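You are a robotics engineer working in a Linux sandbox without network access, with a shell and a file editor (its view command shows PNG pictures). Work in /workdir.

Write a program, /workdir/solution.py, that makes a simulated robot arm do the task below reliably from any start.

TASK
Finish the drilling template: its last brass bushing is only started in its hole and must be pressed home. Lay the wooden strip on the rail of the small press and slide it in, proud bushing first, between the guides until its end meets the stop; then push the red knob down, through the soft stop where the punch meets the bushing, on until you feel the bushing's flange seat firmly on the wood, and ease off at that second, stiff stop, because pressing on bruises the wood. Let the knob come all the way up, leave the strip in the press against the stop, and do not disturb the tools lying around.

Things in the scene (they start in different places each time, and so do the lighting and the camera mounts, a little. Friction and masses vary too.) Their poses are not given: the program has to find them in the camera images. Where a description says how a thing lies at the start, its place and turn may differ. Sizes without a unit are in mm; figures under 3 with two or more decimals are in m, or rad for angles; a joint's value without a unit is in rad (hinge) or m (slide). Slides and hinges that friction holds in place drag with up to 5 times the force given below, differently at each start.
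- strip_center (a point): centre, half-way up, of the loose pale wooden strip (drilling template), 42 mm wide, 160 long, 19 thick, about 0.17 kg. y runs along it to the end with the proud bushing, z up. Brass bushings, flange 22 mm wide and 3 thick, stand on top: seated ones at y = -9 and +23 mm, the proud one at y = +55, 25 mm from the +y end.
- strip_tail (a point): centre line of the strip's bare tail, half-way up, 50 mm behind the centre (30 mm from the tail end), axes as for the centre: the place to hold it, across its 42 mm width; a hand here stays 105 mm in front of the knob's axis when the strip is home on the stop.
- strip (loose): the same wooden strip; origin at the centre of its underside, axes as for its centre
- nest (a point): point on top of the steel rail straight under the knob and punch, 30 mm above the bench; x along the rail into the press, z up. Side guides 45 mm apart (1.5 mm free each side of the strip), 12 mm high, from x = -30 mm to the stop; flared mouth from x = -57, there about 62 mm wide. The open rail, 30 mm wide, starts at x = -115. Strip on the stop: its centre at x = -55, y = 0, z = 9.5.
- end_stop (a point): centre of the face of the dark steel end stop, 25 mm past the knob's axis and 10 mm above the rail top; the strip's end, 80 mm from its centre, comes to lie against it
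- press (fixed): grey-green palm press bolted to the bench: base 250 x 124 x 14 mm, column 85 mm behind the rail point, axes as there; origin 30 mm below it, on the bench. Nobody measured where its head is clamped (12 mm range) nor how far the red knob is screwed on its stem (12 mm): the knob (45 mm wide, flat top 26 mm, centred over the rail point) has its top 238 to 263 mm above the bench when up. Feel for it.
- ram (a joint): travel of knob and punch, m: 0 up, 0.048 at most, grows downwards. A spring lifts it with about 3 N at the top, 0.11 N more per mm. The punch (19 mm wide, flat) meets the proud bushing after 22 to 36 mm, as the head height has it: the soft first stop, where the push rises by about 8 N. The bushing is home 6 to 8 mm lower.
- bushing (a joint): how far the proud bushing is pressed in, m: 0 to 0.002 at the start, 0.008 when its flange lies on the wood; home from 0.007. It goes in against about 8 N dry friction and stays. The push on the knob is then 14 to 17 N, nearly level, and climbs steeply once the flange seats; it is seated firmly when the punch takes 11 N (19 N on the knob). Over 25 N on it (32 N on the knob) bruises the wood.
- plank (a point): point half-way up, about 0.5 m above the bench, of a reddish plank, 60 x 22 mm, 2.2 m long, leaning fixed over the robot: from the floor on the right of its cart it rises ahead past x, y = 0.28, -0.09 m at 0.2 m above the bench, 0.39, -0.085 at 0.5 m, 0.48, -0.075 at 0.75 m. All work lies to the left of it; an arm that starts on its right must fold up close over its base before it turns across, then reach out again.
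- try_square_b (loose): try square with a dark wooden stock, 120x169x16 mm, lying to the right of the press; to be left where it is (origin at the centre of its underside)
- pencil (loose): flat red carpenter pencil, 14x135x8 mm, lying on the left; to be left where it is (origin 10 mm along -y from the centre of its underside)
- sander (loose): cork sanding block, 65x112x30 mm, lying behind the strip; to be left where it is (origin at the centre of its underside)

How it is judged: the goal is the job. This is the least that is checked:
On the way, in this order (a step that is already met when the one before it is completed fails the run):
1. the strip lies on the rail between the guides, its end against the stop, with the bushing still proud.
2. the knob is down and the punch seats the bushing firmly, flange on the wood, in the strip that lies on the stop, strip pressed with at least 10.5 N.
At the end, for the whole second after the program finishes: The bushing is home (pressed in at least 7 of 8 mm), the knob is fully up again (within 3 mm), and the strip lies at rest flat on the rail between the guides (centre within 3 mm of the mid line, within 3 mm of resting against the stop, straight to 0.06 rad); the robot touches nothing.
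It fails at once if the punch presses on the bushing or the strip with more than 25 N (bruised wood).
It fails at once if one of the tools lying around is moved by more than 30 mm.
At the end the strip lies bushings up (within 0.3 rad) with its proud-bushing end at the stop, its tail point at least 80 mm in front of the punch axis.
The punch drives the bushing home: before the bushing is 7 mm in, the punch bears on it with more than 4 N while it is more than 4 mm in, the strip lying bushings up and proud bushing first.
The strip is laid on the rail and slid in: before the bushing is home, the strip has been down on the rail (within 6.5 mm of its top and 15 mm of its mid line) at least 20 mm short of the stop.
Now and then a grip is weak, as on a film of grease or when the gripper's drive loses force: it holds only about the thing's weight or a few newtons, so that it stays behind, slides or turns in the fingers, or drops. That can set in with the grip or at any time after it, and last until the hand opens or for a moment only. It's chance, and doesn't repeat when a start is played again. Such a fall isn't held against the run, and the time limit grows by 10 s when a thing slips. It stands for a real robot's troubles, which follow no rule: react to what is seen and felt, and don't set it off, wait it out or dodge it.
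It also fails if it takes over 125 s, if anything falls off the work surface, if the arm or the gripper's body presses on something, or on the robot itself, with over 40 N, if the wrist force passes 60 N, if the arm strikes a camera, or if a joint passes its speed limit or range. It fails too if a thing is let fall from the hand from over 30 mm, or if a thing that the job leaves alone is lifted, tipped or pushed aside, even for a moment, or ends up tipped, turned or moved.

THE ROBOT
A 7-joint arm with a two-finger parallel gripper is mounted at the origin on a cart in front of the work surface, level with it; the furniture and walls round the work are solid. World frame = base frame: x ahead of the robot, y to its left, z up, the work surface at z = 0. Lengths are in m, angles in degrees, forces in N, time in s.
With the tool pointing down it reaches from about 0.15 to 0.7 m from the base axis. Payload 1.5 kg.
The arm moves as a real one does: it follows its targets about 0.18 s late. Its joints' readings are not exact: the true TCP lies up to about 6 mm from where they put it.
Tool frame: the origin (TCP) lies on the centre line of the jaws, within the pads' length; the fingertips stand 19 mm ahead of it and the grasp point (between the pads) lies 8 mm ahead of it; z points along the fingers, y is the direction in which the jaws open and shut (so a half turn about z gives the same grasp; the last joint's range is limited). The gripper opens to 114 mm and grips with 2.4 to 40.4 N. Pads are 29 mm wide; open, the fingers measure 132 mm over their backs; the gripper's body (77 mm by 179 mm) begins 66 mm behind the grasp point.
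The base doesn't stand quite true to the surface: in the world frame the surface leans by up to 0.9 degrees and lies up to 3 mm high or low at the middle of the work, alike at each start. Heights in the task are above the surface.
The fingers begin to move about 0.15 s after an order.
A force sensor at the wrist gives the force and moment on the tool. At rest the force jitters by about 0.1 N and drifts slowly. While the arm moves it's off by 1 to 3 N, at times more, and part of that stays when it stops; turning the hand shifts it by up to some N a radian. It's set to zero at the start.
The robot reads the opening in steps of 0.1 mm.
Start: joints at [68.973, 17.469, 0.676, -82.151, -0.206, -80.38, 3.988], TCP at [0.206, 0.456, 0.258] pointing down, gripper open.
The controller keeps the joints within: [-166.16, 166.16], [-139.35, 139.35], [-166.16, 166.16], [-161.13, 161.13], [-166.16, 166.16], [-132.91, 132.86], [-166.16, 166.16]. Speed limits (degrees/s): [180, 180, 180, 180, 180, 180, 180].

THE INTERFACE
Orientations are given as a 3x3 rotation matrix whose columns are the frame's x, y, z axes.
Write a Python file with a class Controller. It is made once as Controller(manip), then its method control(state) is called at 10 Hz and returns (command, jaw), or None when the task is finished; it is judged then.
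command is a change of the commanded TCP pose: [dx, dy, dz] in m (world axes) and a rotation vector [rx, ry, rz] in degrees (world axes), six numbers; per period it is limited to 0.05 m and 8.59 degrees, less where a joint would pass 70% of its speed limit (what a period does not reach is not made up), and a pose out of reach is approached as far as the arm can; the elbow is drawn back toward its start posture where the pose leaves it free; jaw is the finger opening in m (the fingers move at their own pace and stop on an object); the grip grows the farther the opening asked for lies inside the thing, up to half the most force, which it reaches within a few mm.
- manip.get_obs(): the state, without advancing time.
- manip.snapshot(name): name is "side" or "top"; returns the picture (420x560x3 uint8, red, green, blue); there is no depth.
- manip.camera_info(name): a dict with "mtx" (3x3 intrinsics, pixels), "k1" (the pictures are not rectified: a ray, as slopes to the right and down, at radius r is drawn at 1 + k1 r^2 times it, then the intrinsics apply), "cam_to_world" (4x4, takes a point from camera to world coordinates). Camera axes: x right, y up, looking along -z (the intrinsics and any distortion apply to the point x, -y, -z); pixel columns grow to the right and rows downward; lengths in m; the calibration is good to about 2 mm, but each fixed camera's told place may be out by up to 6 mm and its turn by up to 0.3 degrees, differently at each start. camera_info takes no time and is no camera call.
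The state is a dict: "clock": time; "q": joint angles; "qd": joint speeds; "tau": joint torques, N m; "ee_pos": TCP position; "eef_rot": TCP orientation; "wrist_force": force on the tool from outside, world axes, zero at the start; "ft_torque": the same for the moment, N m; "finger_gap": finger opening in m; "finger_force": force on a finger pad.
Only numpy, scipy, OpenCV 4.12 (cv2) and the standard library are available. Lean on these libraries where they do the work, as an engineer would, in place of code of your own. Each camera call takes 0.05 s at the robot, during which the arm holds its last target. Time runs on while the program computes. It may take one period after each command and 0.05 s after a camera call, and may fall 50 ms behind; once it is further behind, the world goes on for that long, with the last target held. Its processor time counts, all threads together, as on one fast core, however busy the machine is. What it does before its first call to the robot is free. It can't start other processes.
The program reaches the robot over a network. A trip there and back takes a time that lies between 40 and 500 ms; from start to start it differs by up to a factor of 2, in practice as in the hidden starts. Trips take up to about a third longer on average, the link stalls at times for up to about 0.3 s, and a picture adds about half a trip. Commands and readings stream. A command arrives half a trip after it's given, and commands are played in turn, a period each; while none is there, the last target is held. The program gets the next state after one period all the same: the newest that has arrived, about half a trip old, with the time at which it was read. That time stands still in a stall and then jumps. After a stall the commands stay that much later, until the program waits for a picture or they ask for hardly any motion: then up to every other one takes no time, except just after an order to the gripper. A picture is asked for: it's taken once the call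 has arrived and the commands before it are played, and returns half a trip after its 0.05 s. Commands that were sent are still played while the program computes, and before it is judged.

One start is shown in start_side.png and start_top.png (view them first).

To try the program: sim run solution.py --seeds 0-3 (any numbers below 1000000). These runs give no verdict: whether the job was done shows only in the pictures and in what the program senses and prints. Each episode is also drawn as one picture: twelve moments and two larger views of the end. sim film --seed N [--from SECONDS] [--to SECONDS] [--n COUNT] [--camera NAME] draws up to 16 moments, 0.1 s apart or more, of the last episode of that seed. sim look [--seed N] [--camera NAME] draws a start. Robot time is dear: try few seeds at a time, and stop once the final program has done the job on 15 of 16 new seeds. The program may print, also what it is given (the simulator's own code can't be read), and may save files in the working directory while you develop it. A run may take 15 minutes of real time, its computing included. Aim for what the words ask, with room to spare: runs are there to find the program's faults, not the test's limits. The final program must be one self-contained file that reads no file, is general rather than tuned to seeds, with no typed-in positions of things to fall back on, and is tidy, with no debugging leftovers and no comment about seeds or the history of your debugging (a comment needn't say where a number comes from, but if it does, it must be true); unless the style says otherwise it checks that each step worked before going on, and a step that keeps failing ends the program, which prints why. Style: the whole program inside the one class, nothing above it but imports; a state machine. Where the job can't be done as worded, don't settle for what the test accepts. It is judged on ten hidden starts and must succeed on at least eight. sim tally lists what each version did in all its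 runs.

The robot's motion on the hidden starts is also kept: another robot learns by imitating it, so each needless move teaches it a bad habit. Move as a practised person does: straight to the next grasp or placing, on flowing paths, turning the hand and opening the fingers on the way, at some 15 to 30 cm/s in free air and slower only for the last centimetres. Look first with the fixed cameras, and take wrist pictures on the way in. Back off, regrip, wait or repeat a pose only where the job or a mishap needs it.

View /workdir/start_side.png

View /workdir/start_top.png

```bash
cd /workdir; ls -la; sim --help; sim run --help; sim look --help; sim film --help; nproc; python3 -V
```

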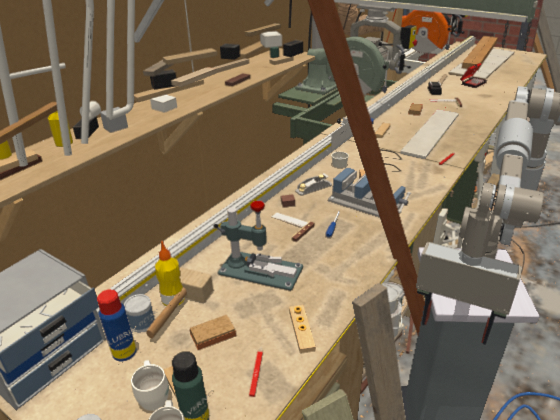

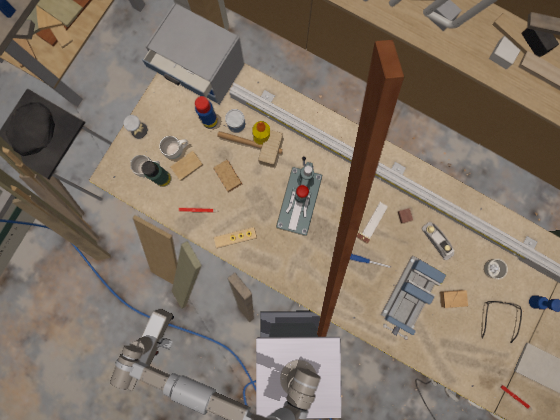

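```text
total 716
drwxr-xr-x  3 agent agent   4096 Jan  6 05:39 .
drwxr-xr-x 23 root  root    4096 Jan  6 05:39 ..
drwxr-xr-x  2 agent agent   4096 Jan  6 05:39 pics
-rw-r--r--  1 agent agent 370539 Jan  1  1970 start_side.png
-rw-r--r--  1 agent agent 346004 Jan  1  1970 start_top.png
usage: sim [-h] {run,look,film,tally} ...

positional arguments:
  {run,look,film,tally}

options:
  -h, --help            show this help message and exit
usage: sim run [-h] [--seeds SEEDS] [--film] program

positional arguments:
  program

options:
  -h, --help     show this help message and exit
  --seeds SEEDS
  --film
usage: sim look [-h] [--seed SEED] [--camera CAMERA]

options:
  -h, --help       show this help message and exit
  --seed SEED
  --camera CAMERA
usage: sim film [-h] [--seed SEED] [--from START] [--to STOP] [--n N]
                [--camera CAMERA]

options:
  -h, --help       show this help message and exit
  --seed SEED
  --from START
  --to STOP
  --n N
  --camera CAMERA
4
Python 3.13.15
```

```bash
cd /workdir; ls -la pics; for s in 0 1 2; do sim look --seed $s; done; ls -la pics; sim tally; python3 -c "import scipy,cv2,numpy;print(scipy.__version__,cv2.__version__,numpy.__version__)"; pip list 2>/dev/null
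```

```text
total 8
drwxr-xr-x 2 agent agent 4096 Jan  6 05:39 .
drwxr-xr-x 3 agent agent 4096 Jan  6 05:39 ..
picture: /workdir/pics/look_1.png
picture: /workdir/pics/look_2.png
picture: /workdir/pics/look_3.png
total 1088
drwxr-xr-x 2 agent agent   4096 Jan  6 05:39 .
drwxr-xr-x 3 agent agent   4096 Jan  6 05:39 ..
-rw-r--r-- 1 agent agent 362731 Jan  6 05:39 look_1.png
-rw-r--r-- 1 agent agent 367385 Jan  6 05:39 look_2.png
-rw-r--r-- 1 agent agent 370072 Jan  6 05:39 look_3.png
no runs yet
1.16.1 4.12.0 2.3.5
```

```bash
cd /workdir; mkdir -p data; cat > probe.py <<'E'
import numpy as np, pickle, time, os
class Controller:
    def __init__(s, m):
        s.m=m
    def control(s, st):
        d={'st':st}
        for n in ('side','top'):
            d[n]=s.m.snapshot(n); d[n+'_i']=s.m.camera_info(n)
        k=len(os.listdir('/workdir/data'))
        pickle.dump(d,open('/workdir/data/p%d_%d.pkl'%(time.time()*1000,os.getpid()),'wb'))
        np.set_printoptions(precision=4,suppress=True)
        print(st, d['side_i'], d['top_i'], s.m.get_obs()['clock'])
        return None
E
sim run probe.py --seeds 0-1; ls data pics
```

```text
seed 0: ran (2.14 s)
  peaks (forces smoothed over 0.04 s; joint_speed as a share of its limit): {'wrist_N': 0.04, 'joint_speed': 0.0}
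  printed:
    {'clock': 0.0, 'q': array([ 69.0857,  17.4699,   0.8324, -82.4325,   0.0736, -80.437 ,
             3.9459]), 'qd': array([-0.0555, -0.0505, -0.0215, -0.0044, -0.0849,  0.0695, -0.0486]), 'tau': array([ -0.0377, -19.7089,  -0.6112,   8.3069,  -0.4461,   0.0053,
             0.0046]), 'ee_pos': array([0.202 , 0.4551, 0.2555]), 'eef_rot': array([[ 0.408 ,  0.913 , -0.0073],
           [ 0.913 , -0.408 , -0.0036],
           [-0.0063, -0.0052, -1.    ]]), 'wrist_force': array([0., 0., 0.]), 'ft_torque': array([-0.0024, -0.0016, -0.0036]), 'finger_force': 0.0, 'finger_gap': 0.114192} {'mtx': array([[481.2108,   0.    , 281.7368],
           [  0.    , 481.2108, 211.2426],
           [  0.    ,   0.    ,   1.    ]]), 'k1': -0.08082651842761945, 'cam_to_world': array([[-0.9958,  0.0392, -0.0826,  0.4775],
           [-0.091 , -0.5115,  0.8544,  1.202 ],
           [-0.0087,  0.8584,  0.513 ,  0.9702],
           [ 0.    ,  0.    ,  0.    ,  1.    ]])} {'mtx': array([[446.8628,   0.    , 281.6361],
           [  0.    , 446.8628, 206.1773],
           [  0.    ,   0.    ,   1.    ]]), 'k1': -0.0693194003092618, 'cam_to_world': array([[ 0.0027,  0.9933, -0.1154,  0.4408],
           [-1.    ,  0.0034,  0.006 ,  0.102 ],
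           [ 0.0063,  0.1154,  0.9933,  1.7154],
           [ 0.    ,  0.    ,  0.    ,  1.    ]])} 0.7167
seed 1: ran (2.38 s)
  peaks (forces smoothed over 0.04 s; joint_speed as a share of its limit): {'wrist_N': 0.04, 'joint_speed': 0.0}
  printed:
    {'clock': 0.0, 'q': array([ 69.0858,  17.47  ,   0.8322, -82.4327,   0.0737, -80.4366,
             3.9456]), 'qd': array([-0.0446, -0.0229,  0.1202,  0.0599, -0.0755,  0.0131, -0.0273]), 'tau': array([ -0.0371, -19.704 ,  -0.6089,   8.3128,  -0.4417,   0.0072,
             0.0045]), 'ee_pos': array([0.202 , 0.4551, 0.2555]), 'eef_rot': array([[ 0.408 ,  0.913 , -0.0073],
           [ 0.913 , -0.408 , -0.0036],
           [-0.0063, -0.0052, -1.    ]]), 'wrist_force': array([0., 0., 0.]), 'ft_torque': array([ 0.0036, -0.0082,  0.0024]), 'finger_force': 0.0, 'finger_gap': 0.114192} {'mtx': array([[481.2108,   0.    , 281.7368],
           [  0.    , 481.2108, 211.2426],
           [  0.    ,   0.    ,   1.    ]]), 'k1': -0.08082651842761945, 'cam_to_world': array([[-0.9972,  0.0359, -0.0656,  0.4952],
           [-0.0747, -0.5261,  0.8472,  1.2071],
           [-0.0041,  0.8497,  0.5273,  0.9933],
           [ 0.    ,  0.    ,  0.    ,  1.    ]])} {'mtx': array([[446.8628,   0.    , 281.6361],
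           [  0.    , 446.8628, 206.1773],
           [  0.    ,   0.    ,   1.    ]]), 'k1': -0.0693194003092618, 'cam_to_world': array([[-0.0192,  0.9955, -0.093 ,  0.4405],
           [-0.9998, -0.0183,  0.0102,  0.0913],
           [ 0.0085,  0.0931,  0.9956,  1.7109],
           [ 0.    ,  0.    ,  0.    ,  1.    ]])} 0.9083
2 run
data:
p1799214001918_915.pkl
p1799214002131_916.pkl

pics:
look_1.png
look_2.png
look_3.png
```

```bash
cd /workdir; sim run probe.py --seeds 2-11 | grep -E "seed|'q'|ee_pos" | cut -c1-200; cat > z.py <<'E'
import pickle,glob,cv2,numpy as np
fs=sorted(glob.glob('data/p*.pkl'))
T=[];S=[]
for f in fs:
    d=pickle.load(open(f,'rb'))
    T.append(cv2.resize(d['top'][110:290,150:390,::-1],None,fx=2,fy=2,interpolation=cv2.INTER_CUBIC))
    S.append(cv2.resize(d['side'][180:400,160:400,::-1],None,fx=2,fy=2,interpolation=cv2.INTER_CUBIC))
for n,A in (('T',T),('S',S)):
    cv2.imwrite(f'pics/{n}.png',np.vstack([np.hstack(A[i:i+4]) for i in range(0,12,4)]))
E
python3 z.py
```

View /workdir/pics/T.png

View /workdir/pics/S.png

```text
seed 2: ran (2.02 s)
    {'clock': 0.0, 'q': array([ 69.086 ,  17.47  ,   0.8323, -82.4326,   0.0735, -80.4364,
            -0.0007]), 'ee_pos': array([0.202 , 0.4551, 0.2555]), 'eef_rot': array([[ 0.4079,  0.913 , -0.0073],
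seed 3: ran (2.29 s)
    {'clock': 0.0, 'q': array([ 69.0859,  17.47  ,   0.8322, -82.4326,   0.0738, -80.4366,
             0.0055]), 'ee_pos': array([0.202 , 0.4551, 0.2555]), 'eef_rot': array([[ 0.408 ,  0.913 , -0.0073],
seed 4: ran (1.95 s)
    {'clock': 0.0, 'q': array([ 69.0858,  17.47  ,   0.8323, -82.4325,   0.0737, -80.4367,
            -0.0019]), 'ee_pos': array([0.202 , 0.4551, 0.2555]), 'eef_rot': array([[ 0.4079,  0.913 , -0.0073],
seed 5: ran (2.56 s)
    {'clock': 0.0, 'q': array([ 69.0859,  17.4699,   0.8322, -82.4328,   0.0737, -80.4368,
             0.0066]), 'ee_pos': array([0.202 , 0.4551, 0.2555]), 'eef_rot': array([[ 0.4079,  0.913 , -0.0073],
seed 6: ran (2.16 s)
    {'clock': 0.0, 'q': array([ 69.0856,  17.4698,   0.8322, -82.4326,   0.0734, -80.4365,
             0.0011]), 'ee_pos': array([0.202 , 0.4551, 0.2555]), 'eef_rot': array([[ 0.408 ,  0.913 , -0.0073],
seed 7: ran (2.53 s)
    {'clock': 0.0, 'q': array([ 69.0857,  17.47  ,   0.8322, -82.4329,   0.0737, -80.4368,
             0.005 ]), 'ee_pos': array([0.202 , 0.4551, 0.2555]), 'eef_rot': array([[ 0.408 ,  0.913 , -0.0073],
seed 8: ran (2.02 s)
    {'clock': 0.0, 'q': array([ 69.0858,  17.4699,   0.832 , -82.4325,   0.0738, -80.4364,
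             0.0003]), 'ee_pos': array([0.202 , 0.4551, 0.2555]), 'eef_rot': array([[ 0.408 ,  0.913 , -0.0073],
seed 9: ran (2.31 s)
    {'clock': 0.0, 'q': array([ 69.086 ,  17.4698,   0.8325, -82.4323,   0.0734, -80.4365,
            -0.0025]), 'ee_pos': array([0.202 , 0.4551, 0.2555]), 'eef_rot': array([[ 0.4079,  0.913 , -0.0073],
seed 10: ran (2.04 s)
    {'clock': 0.0, 'q': array([ 69.0858,  17.4702,   0.8322, -82.4325,   0.0737, -80.4368,
            -0.0025]), 'ee_pos': array([0.202 , 0.4551, 0.2555]), 'eef_rot': array([[ 0.408 ,  0.913 , -0.0073],
seed 11: ran (2.38 s)
    {'clock': 0.0, 'q': array([ 69.086 ,  17.47  ,   0.832 , -82.433 ,   0.0737, -80.4364,
             0.0024]), 'ee_pos': array([0.202 , 0.4551, 0.2555]), 'eef_rot': array([[ 0.408 ,  0.913 , -0.0073],
```

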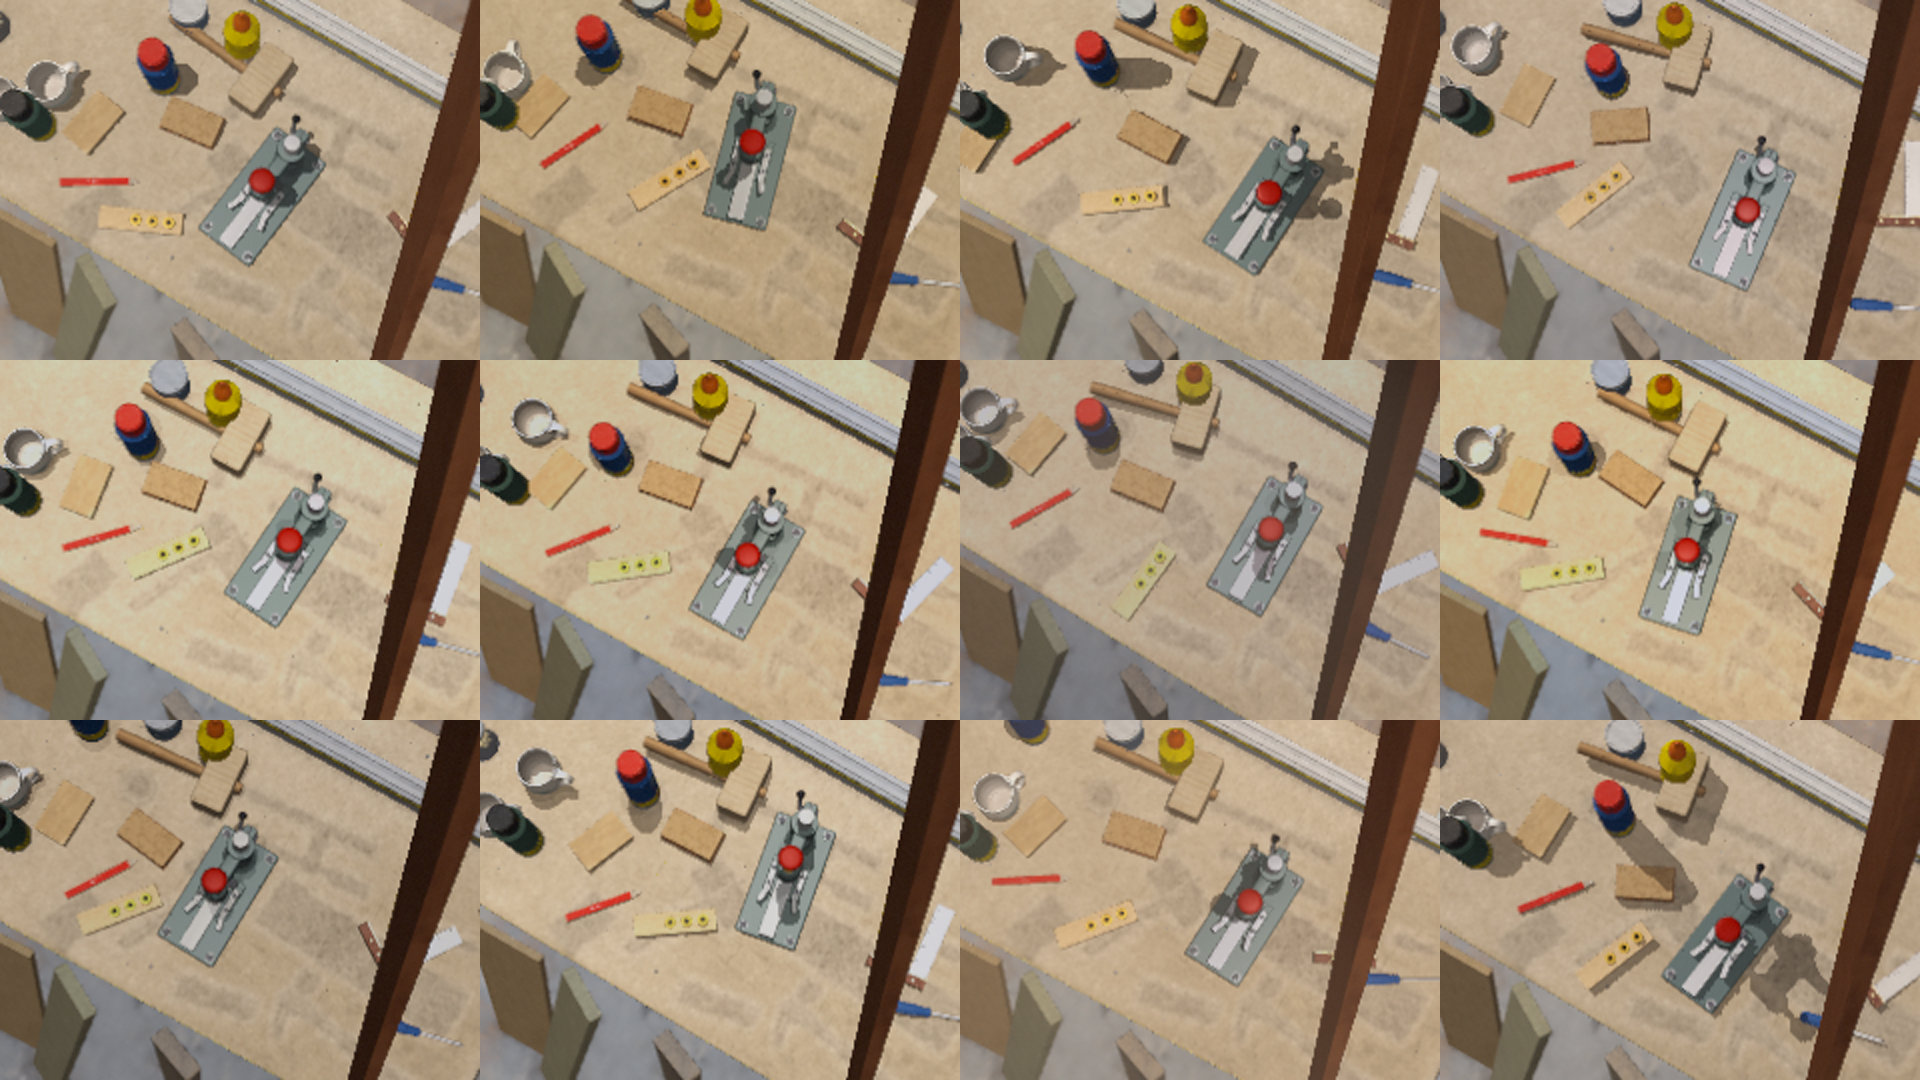

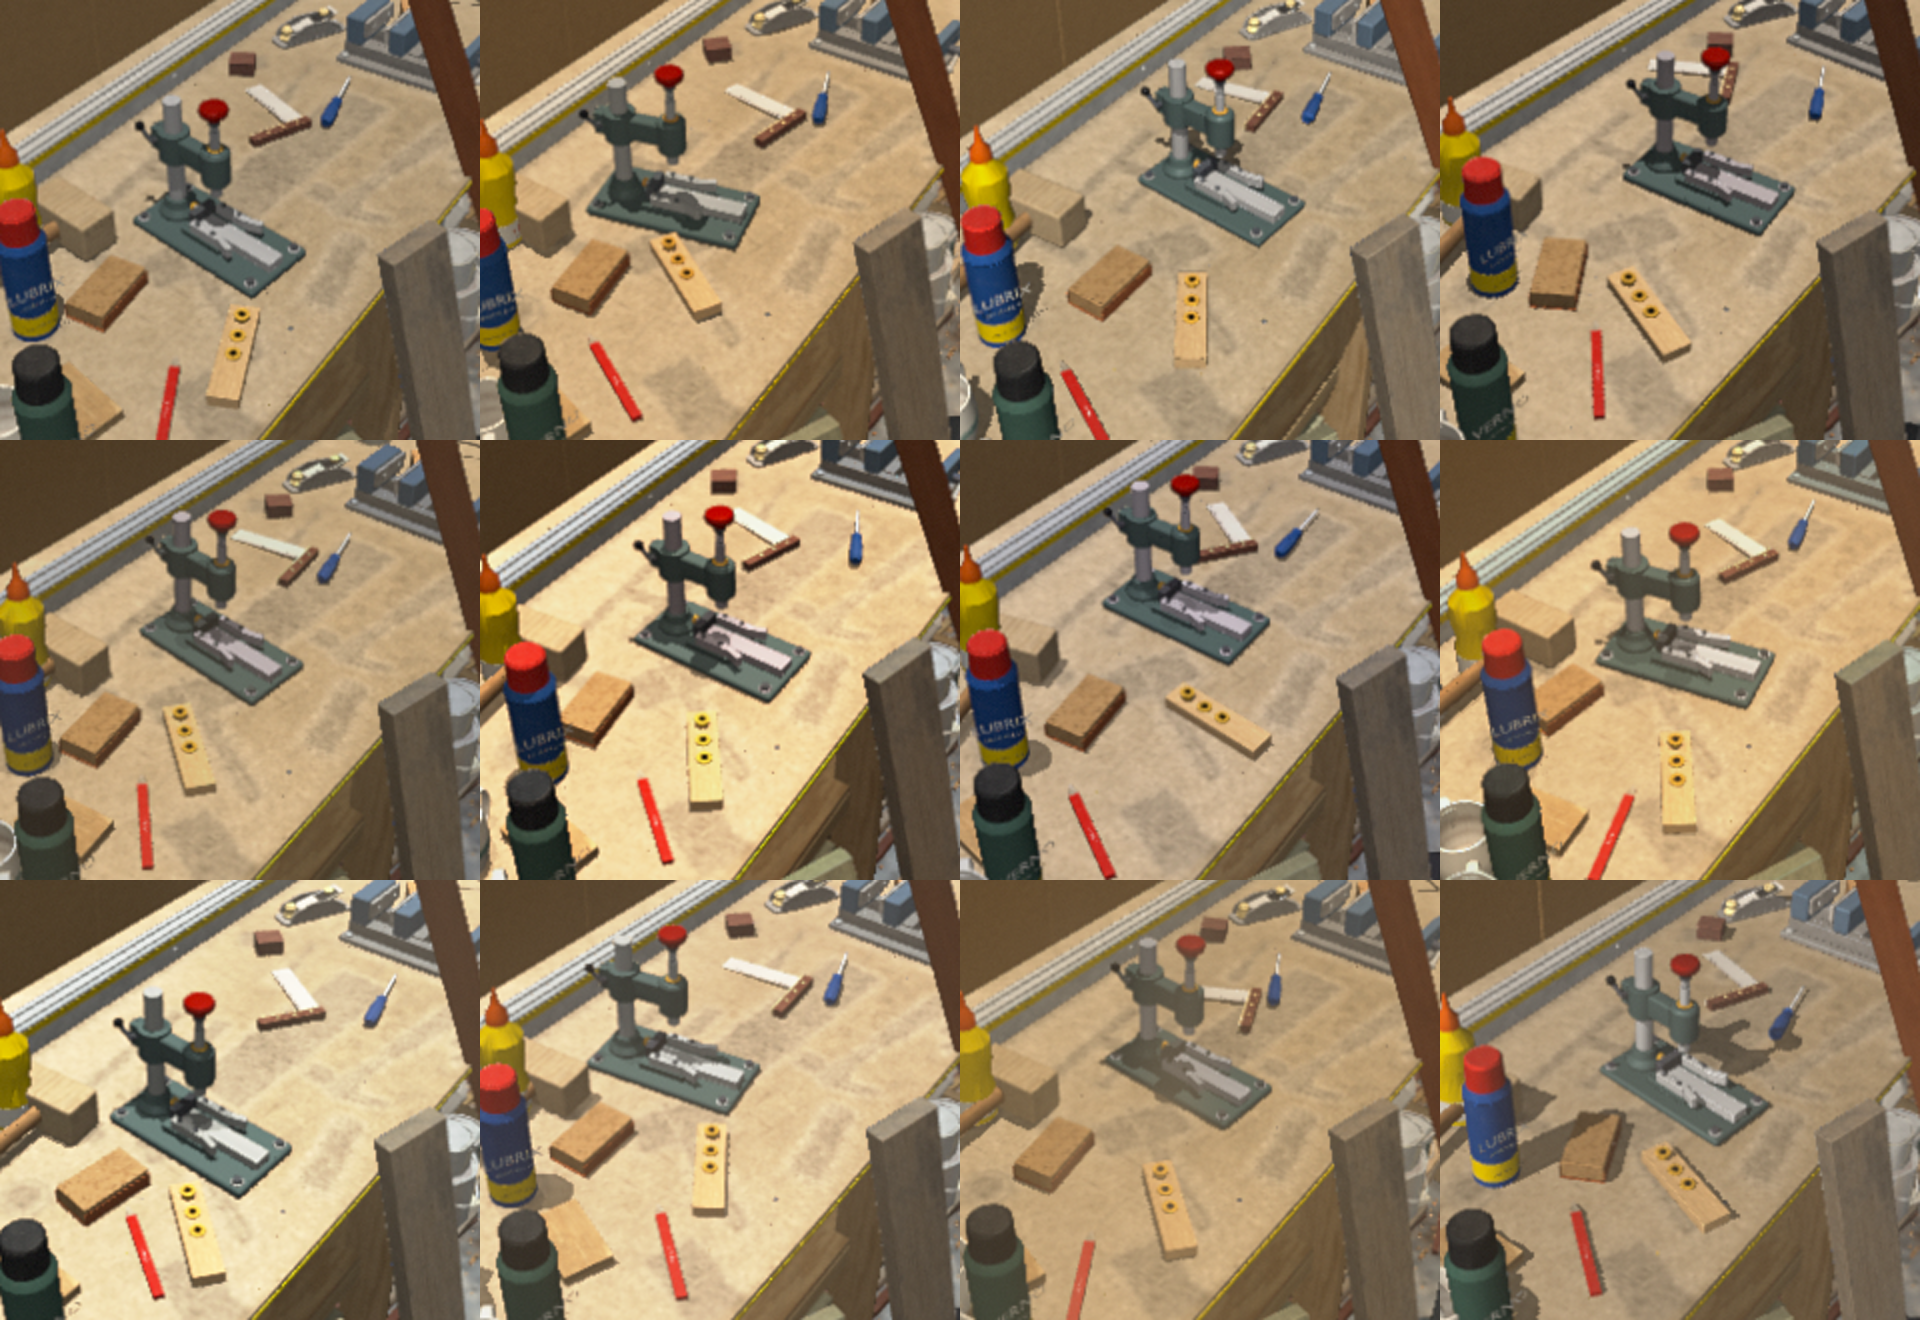

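```bash
cd /workdir; cat > u.py <<'E'
import pickle,glob,cv2,numpy as np
np.set_printoptions(precision=4,suppress=True,linewidth=160)
def load(): return [pickle.load(open(f,'rb')) for f in sorted(glob.glob('data/p*.pkl'))]
def proj(ci,P):
    T=np.array(ci['cam_to_world']);K=np.array(ci['mtx'])
    c=(np.asarray(P)-T[:3,3])@T[:3,:3]
    s=np.stack([c[...,0],-c[...,1]],-1)/-c[...,2:3]
    s=s*(1+ci['k1']*(s**2).sum(-1,keepdims=True))
    return s*[K[0,0],K[1,1]]+K[:2,2]
def rect(img,ci,z,x0,x1,y0,y1,r):
    X,Y=np.meshgrid(np.arange(x1,x0,-r),np.arange(y1,y0,-r),indexing='ij')
    uv=proj(ci,np.stack([X,Y,0*X+z],-1)).astype(np.float32)
    return cv2.remap(img,uv[...,0],uv[...,1],cv2.INTER_CUBIC)
E
cat > z.py <<'E'
from u import *
D=load()
o=[]
for n in ('top','side'):
    R=[rect(d[n],d[n+'_i'],0.0,0.1,0.9,-0.3,0.6,0.001) for d in D]
    med=np.median(R,0).astype(np.uint8)
    o.append(R[0]); 
    g=lambda a:cv2.GaussianBlur(cv2.cvtColor(a,cv2.COLOR_RGB2GRAY).astype(np.float32),(0,0),2)
    for r in R:
        out=[]
        for (a,b) in ((g(r),g(R[0])),):
            for (y,x) in ((520,480),(380,180)):
                m=cv2.matchTemplate(a[y-25:y+145,x-25:x+145],b[y:y+120,x:x+120],cv2.TM_CCOEFF_NORMED)
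                _,v,_,l=cv2.minMaxLoc(m); out.append((25-l[1],25-l[0],round(v,2)))
        print(n,out)
cv2.imwrite('pics/a.png',np.hstack(o)[...,::-1])
d=D[0]
cv2.imwrite('pics/b.png',np.hstack([cv2.resize(d['side'][200:360,400:560,::-1],None,fx=5,fy=5,interpolation=cv2.INTER_CUBIC),cv2.resize(d['top'][260:420,80:240,::-1],None,fx=5,fy=5,interpolation=cv2.INTER_CUBIC)]))
E
python3 z.py
```

View /workdir/pics/a.png

View /workdir/pics/b.png

```text
top [(0, 0, 1.0), (0, 0, 1.0)]
top [(-6, 4, 0.98), (-7, 5, 0.94)]
top [(-2, -4, 0.98), (1, 1, 0.98)]
top [(-4, -11, 0.97), (-6, -9, 0.99)]
top [(-9, 1, 0.96), (-10, 0, 0.96)]
top [(-8, -6, 0.96), (-6, -2, 0.97)]
top [(-7, -14, 0.95), (-6, -6, 0.96)]
top [(-7, -6, 0.96), (-7, -3, 0.97)]
top [(3, 0, 0.97), (-2, -1, 0.98)]
top [(-1, -8, 0.95), (3, -1, 0.97)]
top [(-5, 0, 0.98), (-4, 2, 0.97)]
top [(-13, -8, 0.96), (-13, -4, 0.97)]
side [(0, 0, 1.0), (0, 0, 1.0)]
side [(-1, -12, 0.96), (3, -12, 0.99)]
side [(12, 5, 0.86), (19, 14, 0.96)]
side [(0, -16, 0.98), (3, -14, 1.0)]
side [(3, -6, 0.97), (5, -6, 0.99)]
side [(-1, -8, 0.91), (5, -8, 0.98)]
side [(2, -4, 0.97), (6, -6, 0.98)]
side [(-5, -24, 0.92), (1, -20, 1.0)]
side [(2, -9, 0.95), (4, -7, 1.0)]
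side [(5, 6, 0.93), (20, 22, 0.98)]
side [(1, -1, 0.98), (4, 2, 1.0)]
side [(12, -14, 0.94), (25, 10, 0.98)]
```

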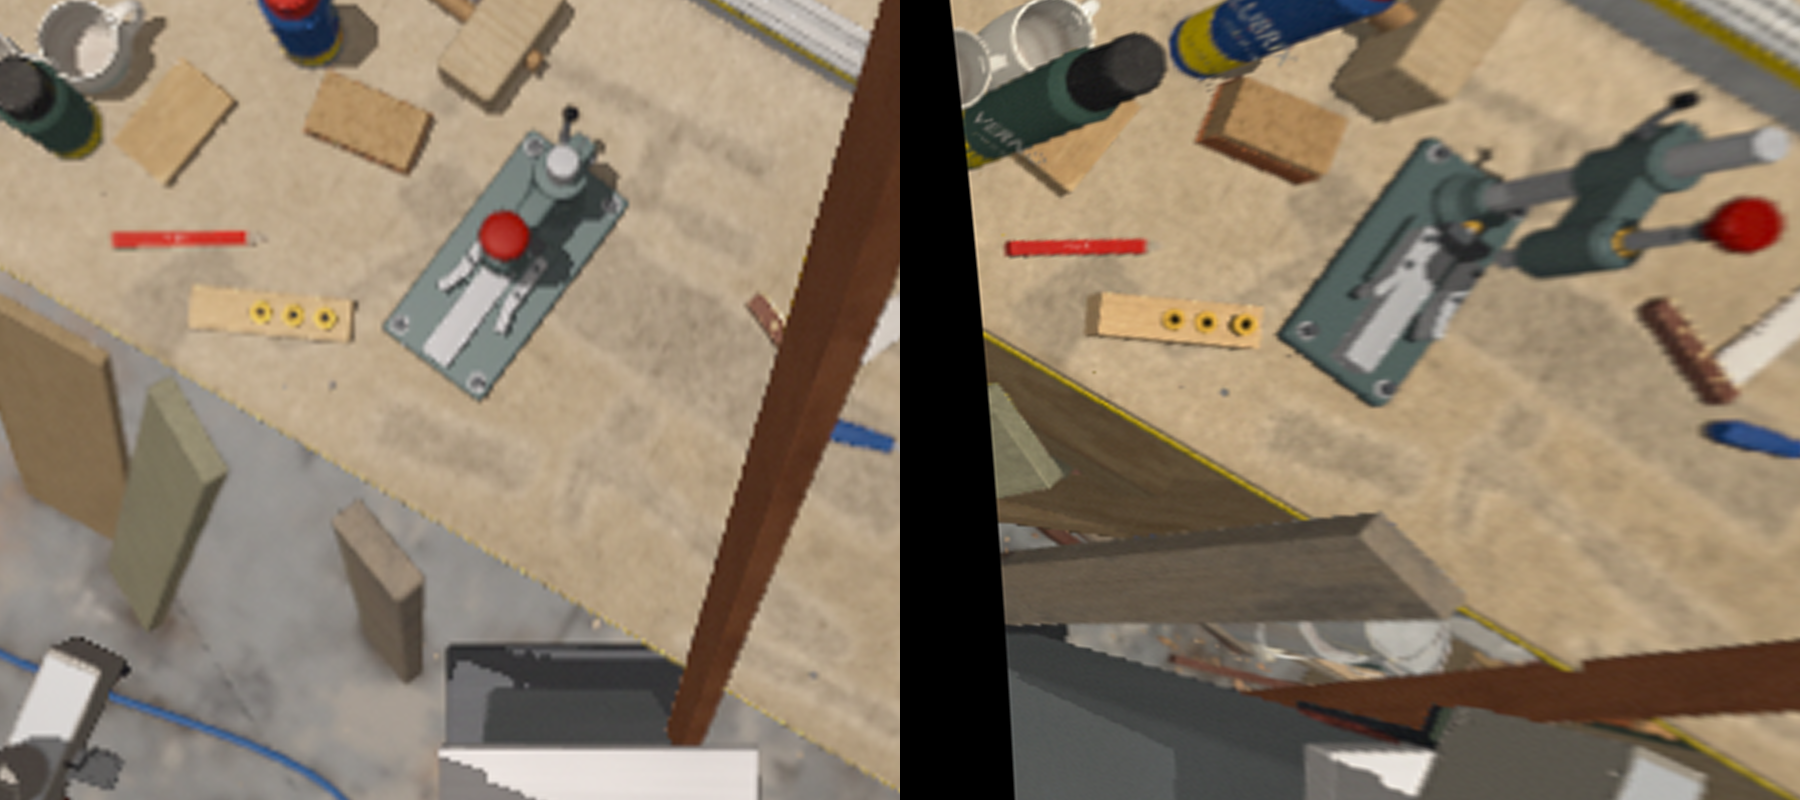

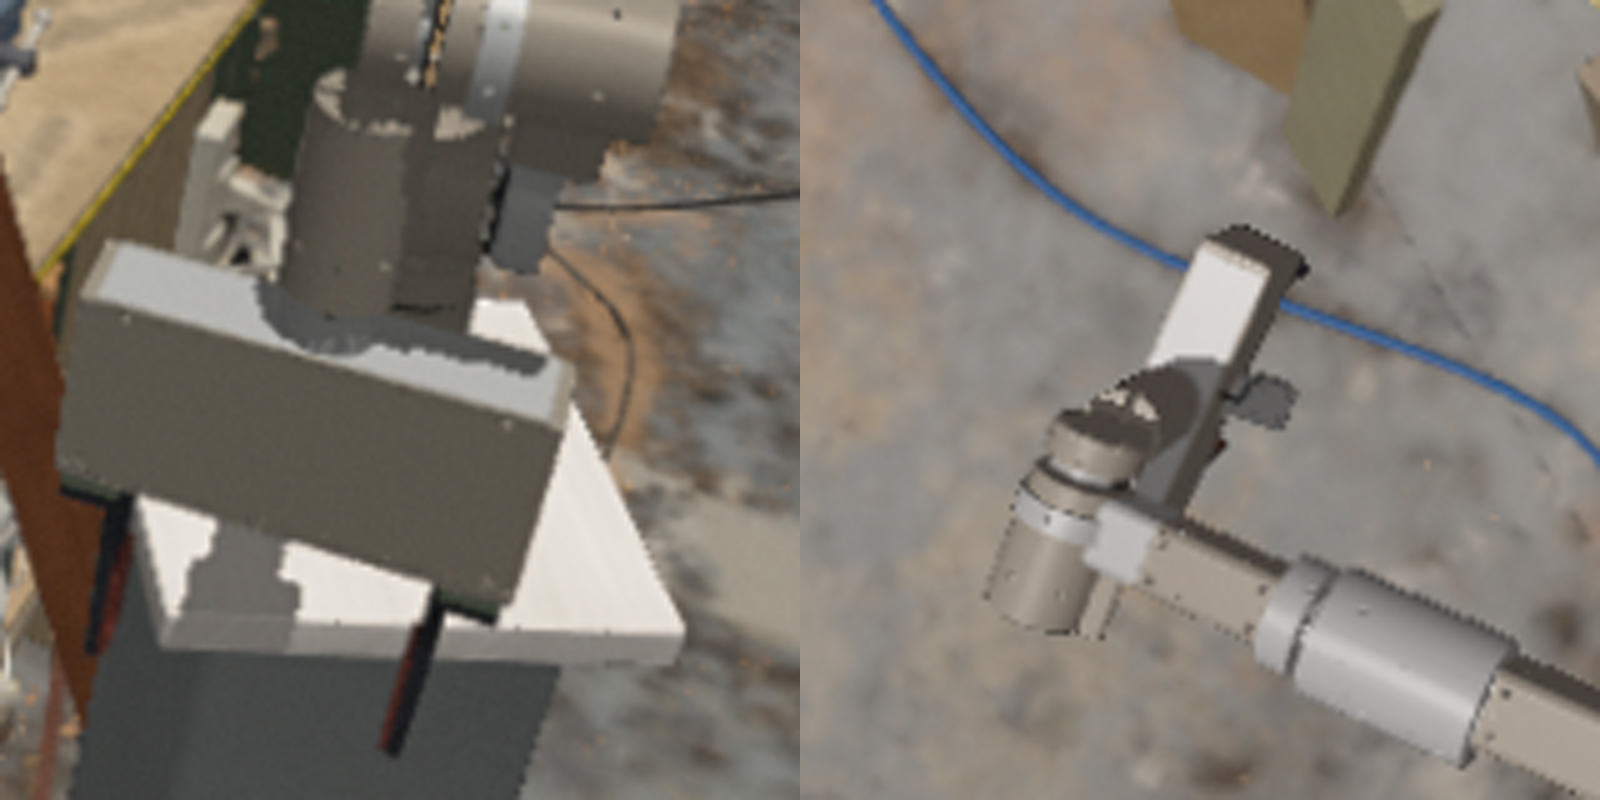

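```bash
cd /workdir; cat > z.py <<'E'
from u import *
from scipy.optimize import least_squares
D=load();d=D[0];st=d['st'];R=st['eef_rot'];p=st['ee_pos']
def tri(a,b):
    return least_squares(lambda P:np.r_[proj(d['side_i'],P)-a,proj(d['top_i'],P)-b],[.3,.3,.2])
S=lambda x,y:np.array([400+x/5-.4,200+y/5-.4]);T=lambda x,y:np.array([80+(x-800)/5-.4,260+y/5-.4])
for a,b in ((S(110,243),T(1268,272)),(S(84,298),T(1205,243)),(S(535,225),T(1265,400))):
    r=tri(a,b);print((r.x-p)@R,r.fun)
# rectified views in the tool frame
def view(d,n,O,ex,ey,w,h,r=0.0005):
    a,b=np.meshgrid(np.arange(-w,w,r),np.arange(-h,h,r))
    uv=proj(d[n+'_i'],O+a[...,None]*ex+b[...,None]*ey).astype(np.float32)
    return cv2.remap(d[n],uv[...,0],uv[...,1],cv2.INTER_CUBIC)
rows=[]
for d in D[:12:2]:
    rows.append(np.vstack([view(d,'side',p+R@[0.025,0,-.06],R[:,1],R[:,2],.12,.11,.0008),view(d,'side',p+R@[0.0,0,-.14],R[:,1],R[:,0],.12,.07,.0008),view(d,'top',p+R@[0.0,0,-.14],R[:,1],R[:,0],.12,.1,.0008)]))
cv2.imwrite('pics/a.png',np.hstack(rows)[...,::-1])
d=D[0]
cv2.imwrite('pics/b.png',np.hstack([cv2.resize(d['side'][210:420,250:460,::-1],None,fx=4,fy=4,interpolation=cv2.INTER_CUBIC),cv2.resize(d['top'][160:370,100:310,::-1],None,fx=4,fy=4,interpolation=cv2.INTER_CUBIC)]))
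E
python3 z.py
```

View /workdir/pics/a.png

View /workdir/pics/b.png

```text
[-0.0169  0.089  -0.1631] [-0.5596  0.0119 -0.1232  0.7972]
[ 0.0232  0.0882 -0.1628] [-0.6215  0.0096 -0.1363  0.9173]
[-0.0607 -0.0339 -0.1812] [-16.3073   1.3657  -5.6677  22.9424]
```

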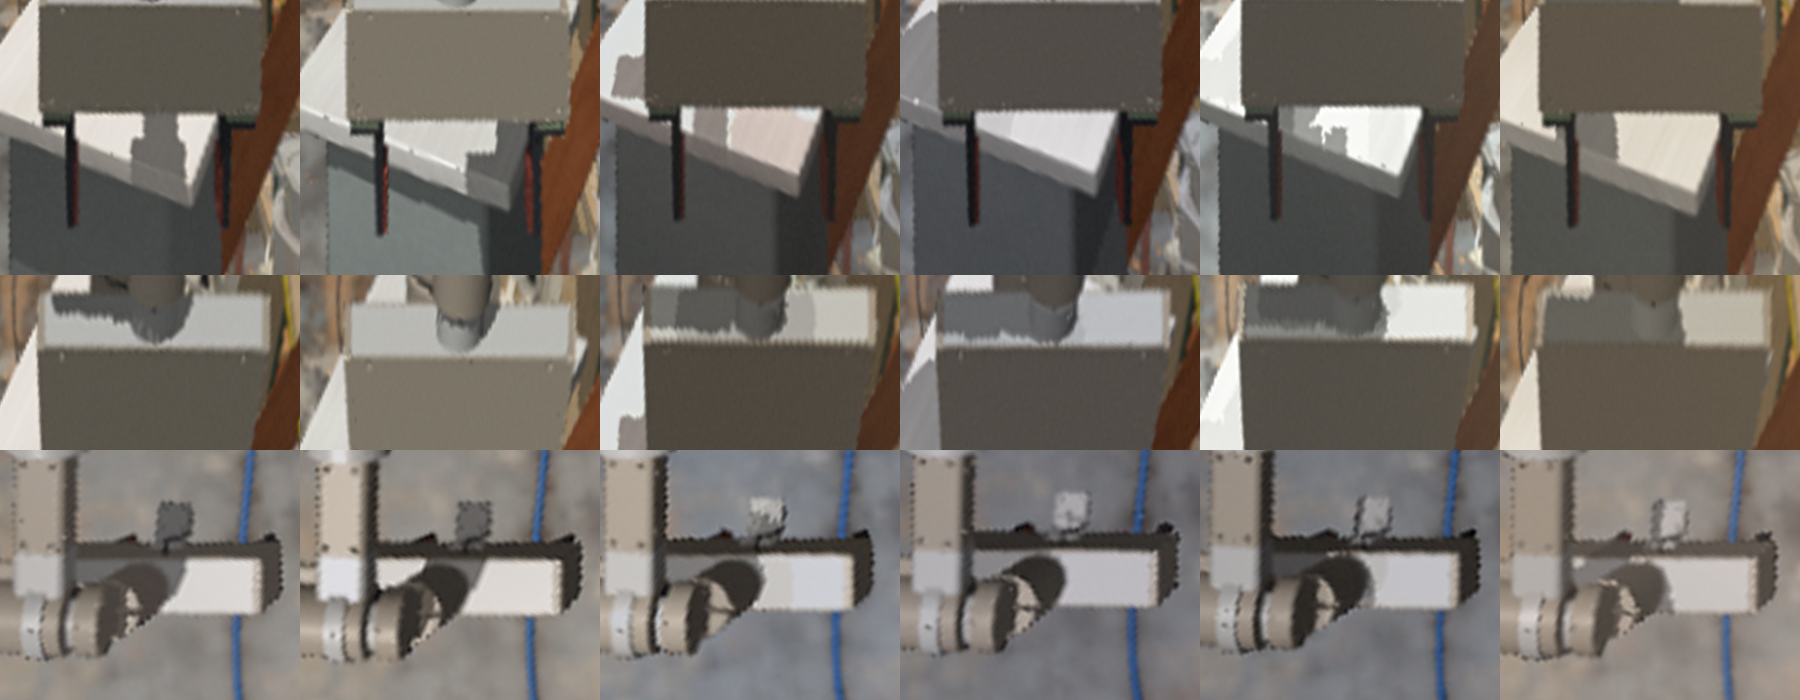

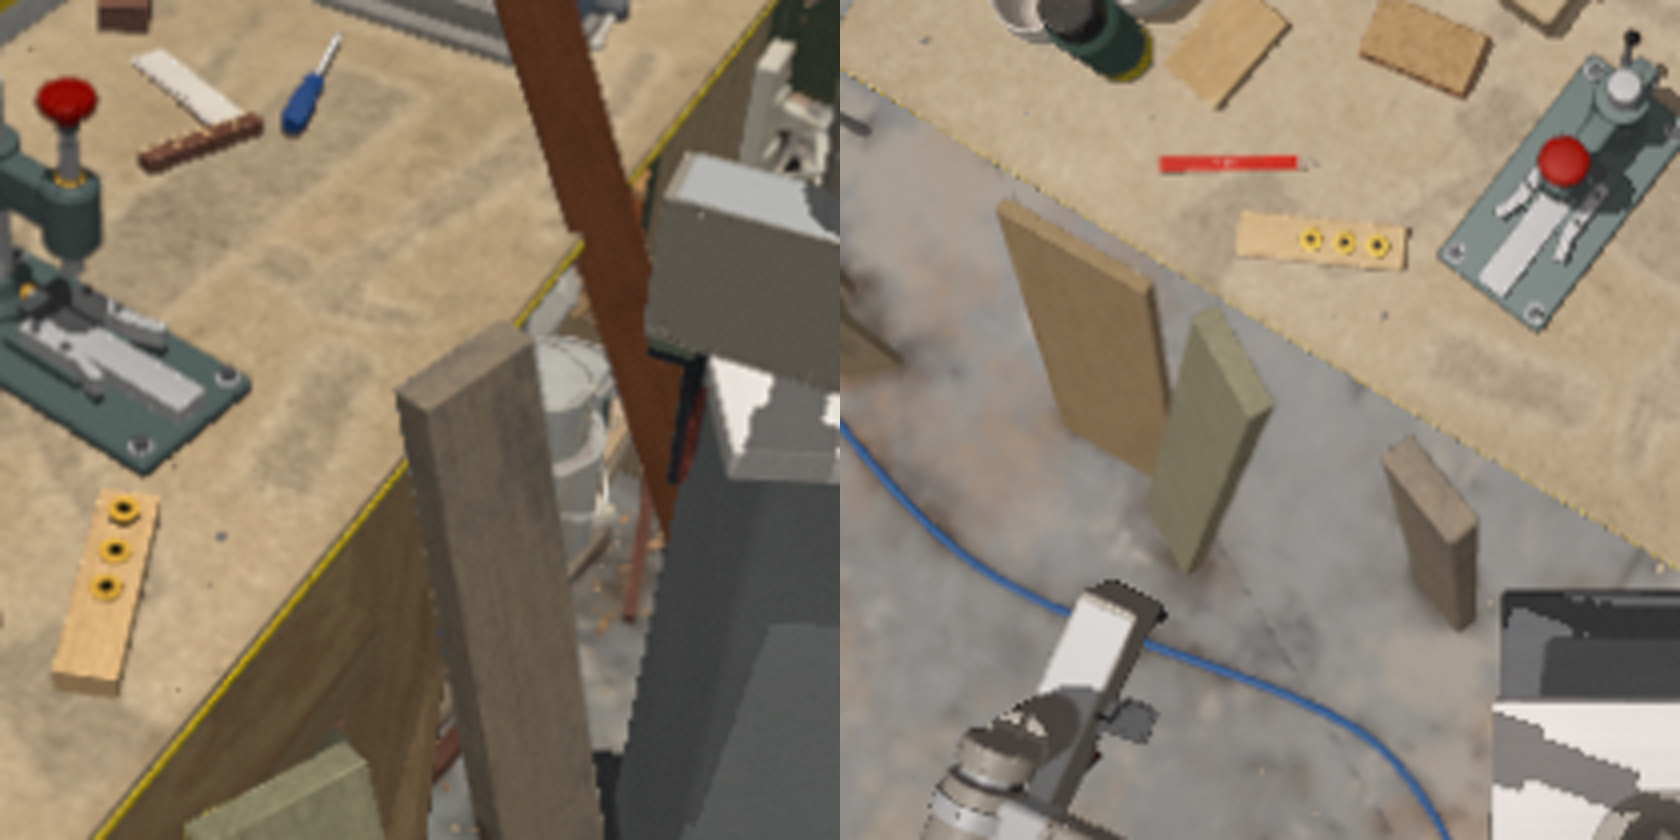

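```bash
cd /workdir; cat > z.py <<'E'
from u import *
from scipy.optimize import least_squares
from scipy import ndimage as ni
D=load();d=D[0]
def tri(a,b):
    return least_squares(lambda P:np.r_[proj(d['side_i'],P)-a,proj(d['top_i'],P)-b],[.3,.3,.2])
S=lambda x,y:np.array([250+x/4-.4,210+y/4-.4]);T=lambda x,y:np.array([100+(x-840)/4-.4,160+y/4-.4])
for a,b in ((S(533,338),T(1455,543)),(S(398,393),T(1410,437)),(S(345,738),T(1272,402)),(S(66,100),T(1563,161))):
    r=tri(a,b);print(r.x,r.fun)
def back(ci,uv,z):
    return least_squares(lambda P:proj(ci,np.r_[P,z])-uv,[.5,.2]).x
rows=[];out=[]
for d in D:
    im=rect(d['top'],d['top_i'],0.014,0.3,0.9,-0.2,0.6,0.002).astype(np.float32)
    w=(im[...,0]-im[...,2])/(im.sum(-1)+10)
    rd=(im[...,0]-im[...,1])/(im.sum(-1)+10)
    ye=(im[...,1]-im[...,2])/(im.sum(-1)+10)
    rows.append(np.hstack([np.clip(w*1000+80,0,255),np.clip(rd*500+50,0,255),np.clip(ye*800,0,255)]))
    m=((w<0.04)|(rd>0.25)).astype(np.uint8)
    m=cv2.morphologyEx(m,cv2.MORPH_CLOSE,np.ones((3,3)));m=cv2.morphologyEx(m,cv2.MORPH_OPEN,np.ones((9,9)))
    for c in cv2.findContours(m,cv2.RETR_EXTERNAL,cv2.CHAIN_APPROX_NONE)[0]:
        r=cv2.minAreaRect(c)
        if 55<min(r[1])<75 and 110<max(r[1])<150: print(r, .9-r[0][1]*.002,.6-r[0][0]*.002)
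cv2.imwrite('pics/a.png',np.vstack([rows[i] for i in (2,6,7,10,11)]))
E
python3 z.py
```

View /workdir/pics/a.png

```text
[0.3061 0.1918 0.1163] [-0.7071 -0.0117 -0.0915  0.9226]
[0.3971 0.2338 0.0991] [-0.9431 -0.0427 -0.0759  1.2762]
[ 0.4243  0.3842 -0.0638] [-1.187  -0.0673 -0.0919  1.8215]
[0.6311 0.0973 0.2296] [-0.8836 -0.1072  0.053   1.0729]
((256.443115234375, 128.27508544921875), (61.569332122802734, 137.05154418945312), 37.14668655395508) 0.6434498291015625 0.08711376953124994
((271.97442626953125, 111.34169006347656), (60.300567626953125, 139.10345458984375), 15.592809677124023) 0.6773166198730469 0.05605114746093742
((301.77337646484375, 146.822021484375), (61.27490234375, 136.9371337890625), 35.134193420410156) 0.60635595703125 -0.0035467529296875355
((299.94537353515625, 163.30215454101562), (61.682804107666016, 135.63092041015625), 23.85047149658203) 0.5733956909179687 0.00010925292968744227
((290.91424560546875, 126.79678344726562), (61.065528869628906, 137.86756896972656), 35.618492126464844) 0.6464064331054687 0.018171508789062485
((268.3676452636719, 145.7205810546875), (60.36750030517578, 134.96939086914062), 30.963754653930664) 0.608558837890625 0.06326470947265617
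((308.1678466796875, 127.17063903808594), (61.34700012207031, 138.9898223876953), 28.369047164916992) 0.6456587219238281 -0.016335693359375014
((253.95140075683594, 137.98313903808594), (60.48133850097656, 136.0058135986328), 19.112974166870117) 0.6240337219238281 0.09209719848632814
((234.494384765625, 121.30899047851562), (61.373878479003906, 135.6797332763672), 32.00538635253906) 0.6573820190429688 0.13101123046874996
((294.3755187988281, 92.13783264160156), (61.3115119934082, 143.01258850097656), 19.470300674438477) 0.7157243347167969 0.011248962402343743
((296.26922607421875, 137.84613037109375), (60.73966979980469, 137.0109405517578), 33.690067291259766) 0.6243077392578125 0.0074615478515625
((283.1200256347656, 152.3400115966797), (61.40000534057617, 136.0), 36.86989974975586) 0.5953199768066406 0.033759948730468725
[ WARN:0@0.415] global loadsave.cpp:1063 imwrite_ Unsupported depth image for selected encoder is fallbacked to CV_8U.
```

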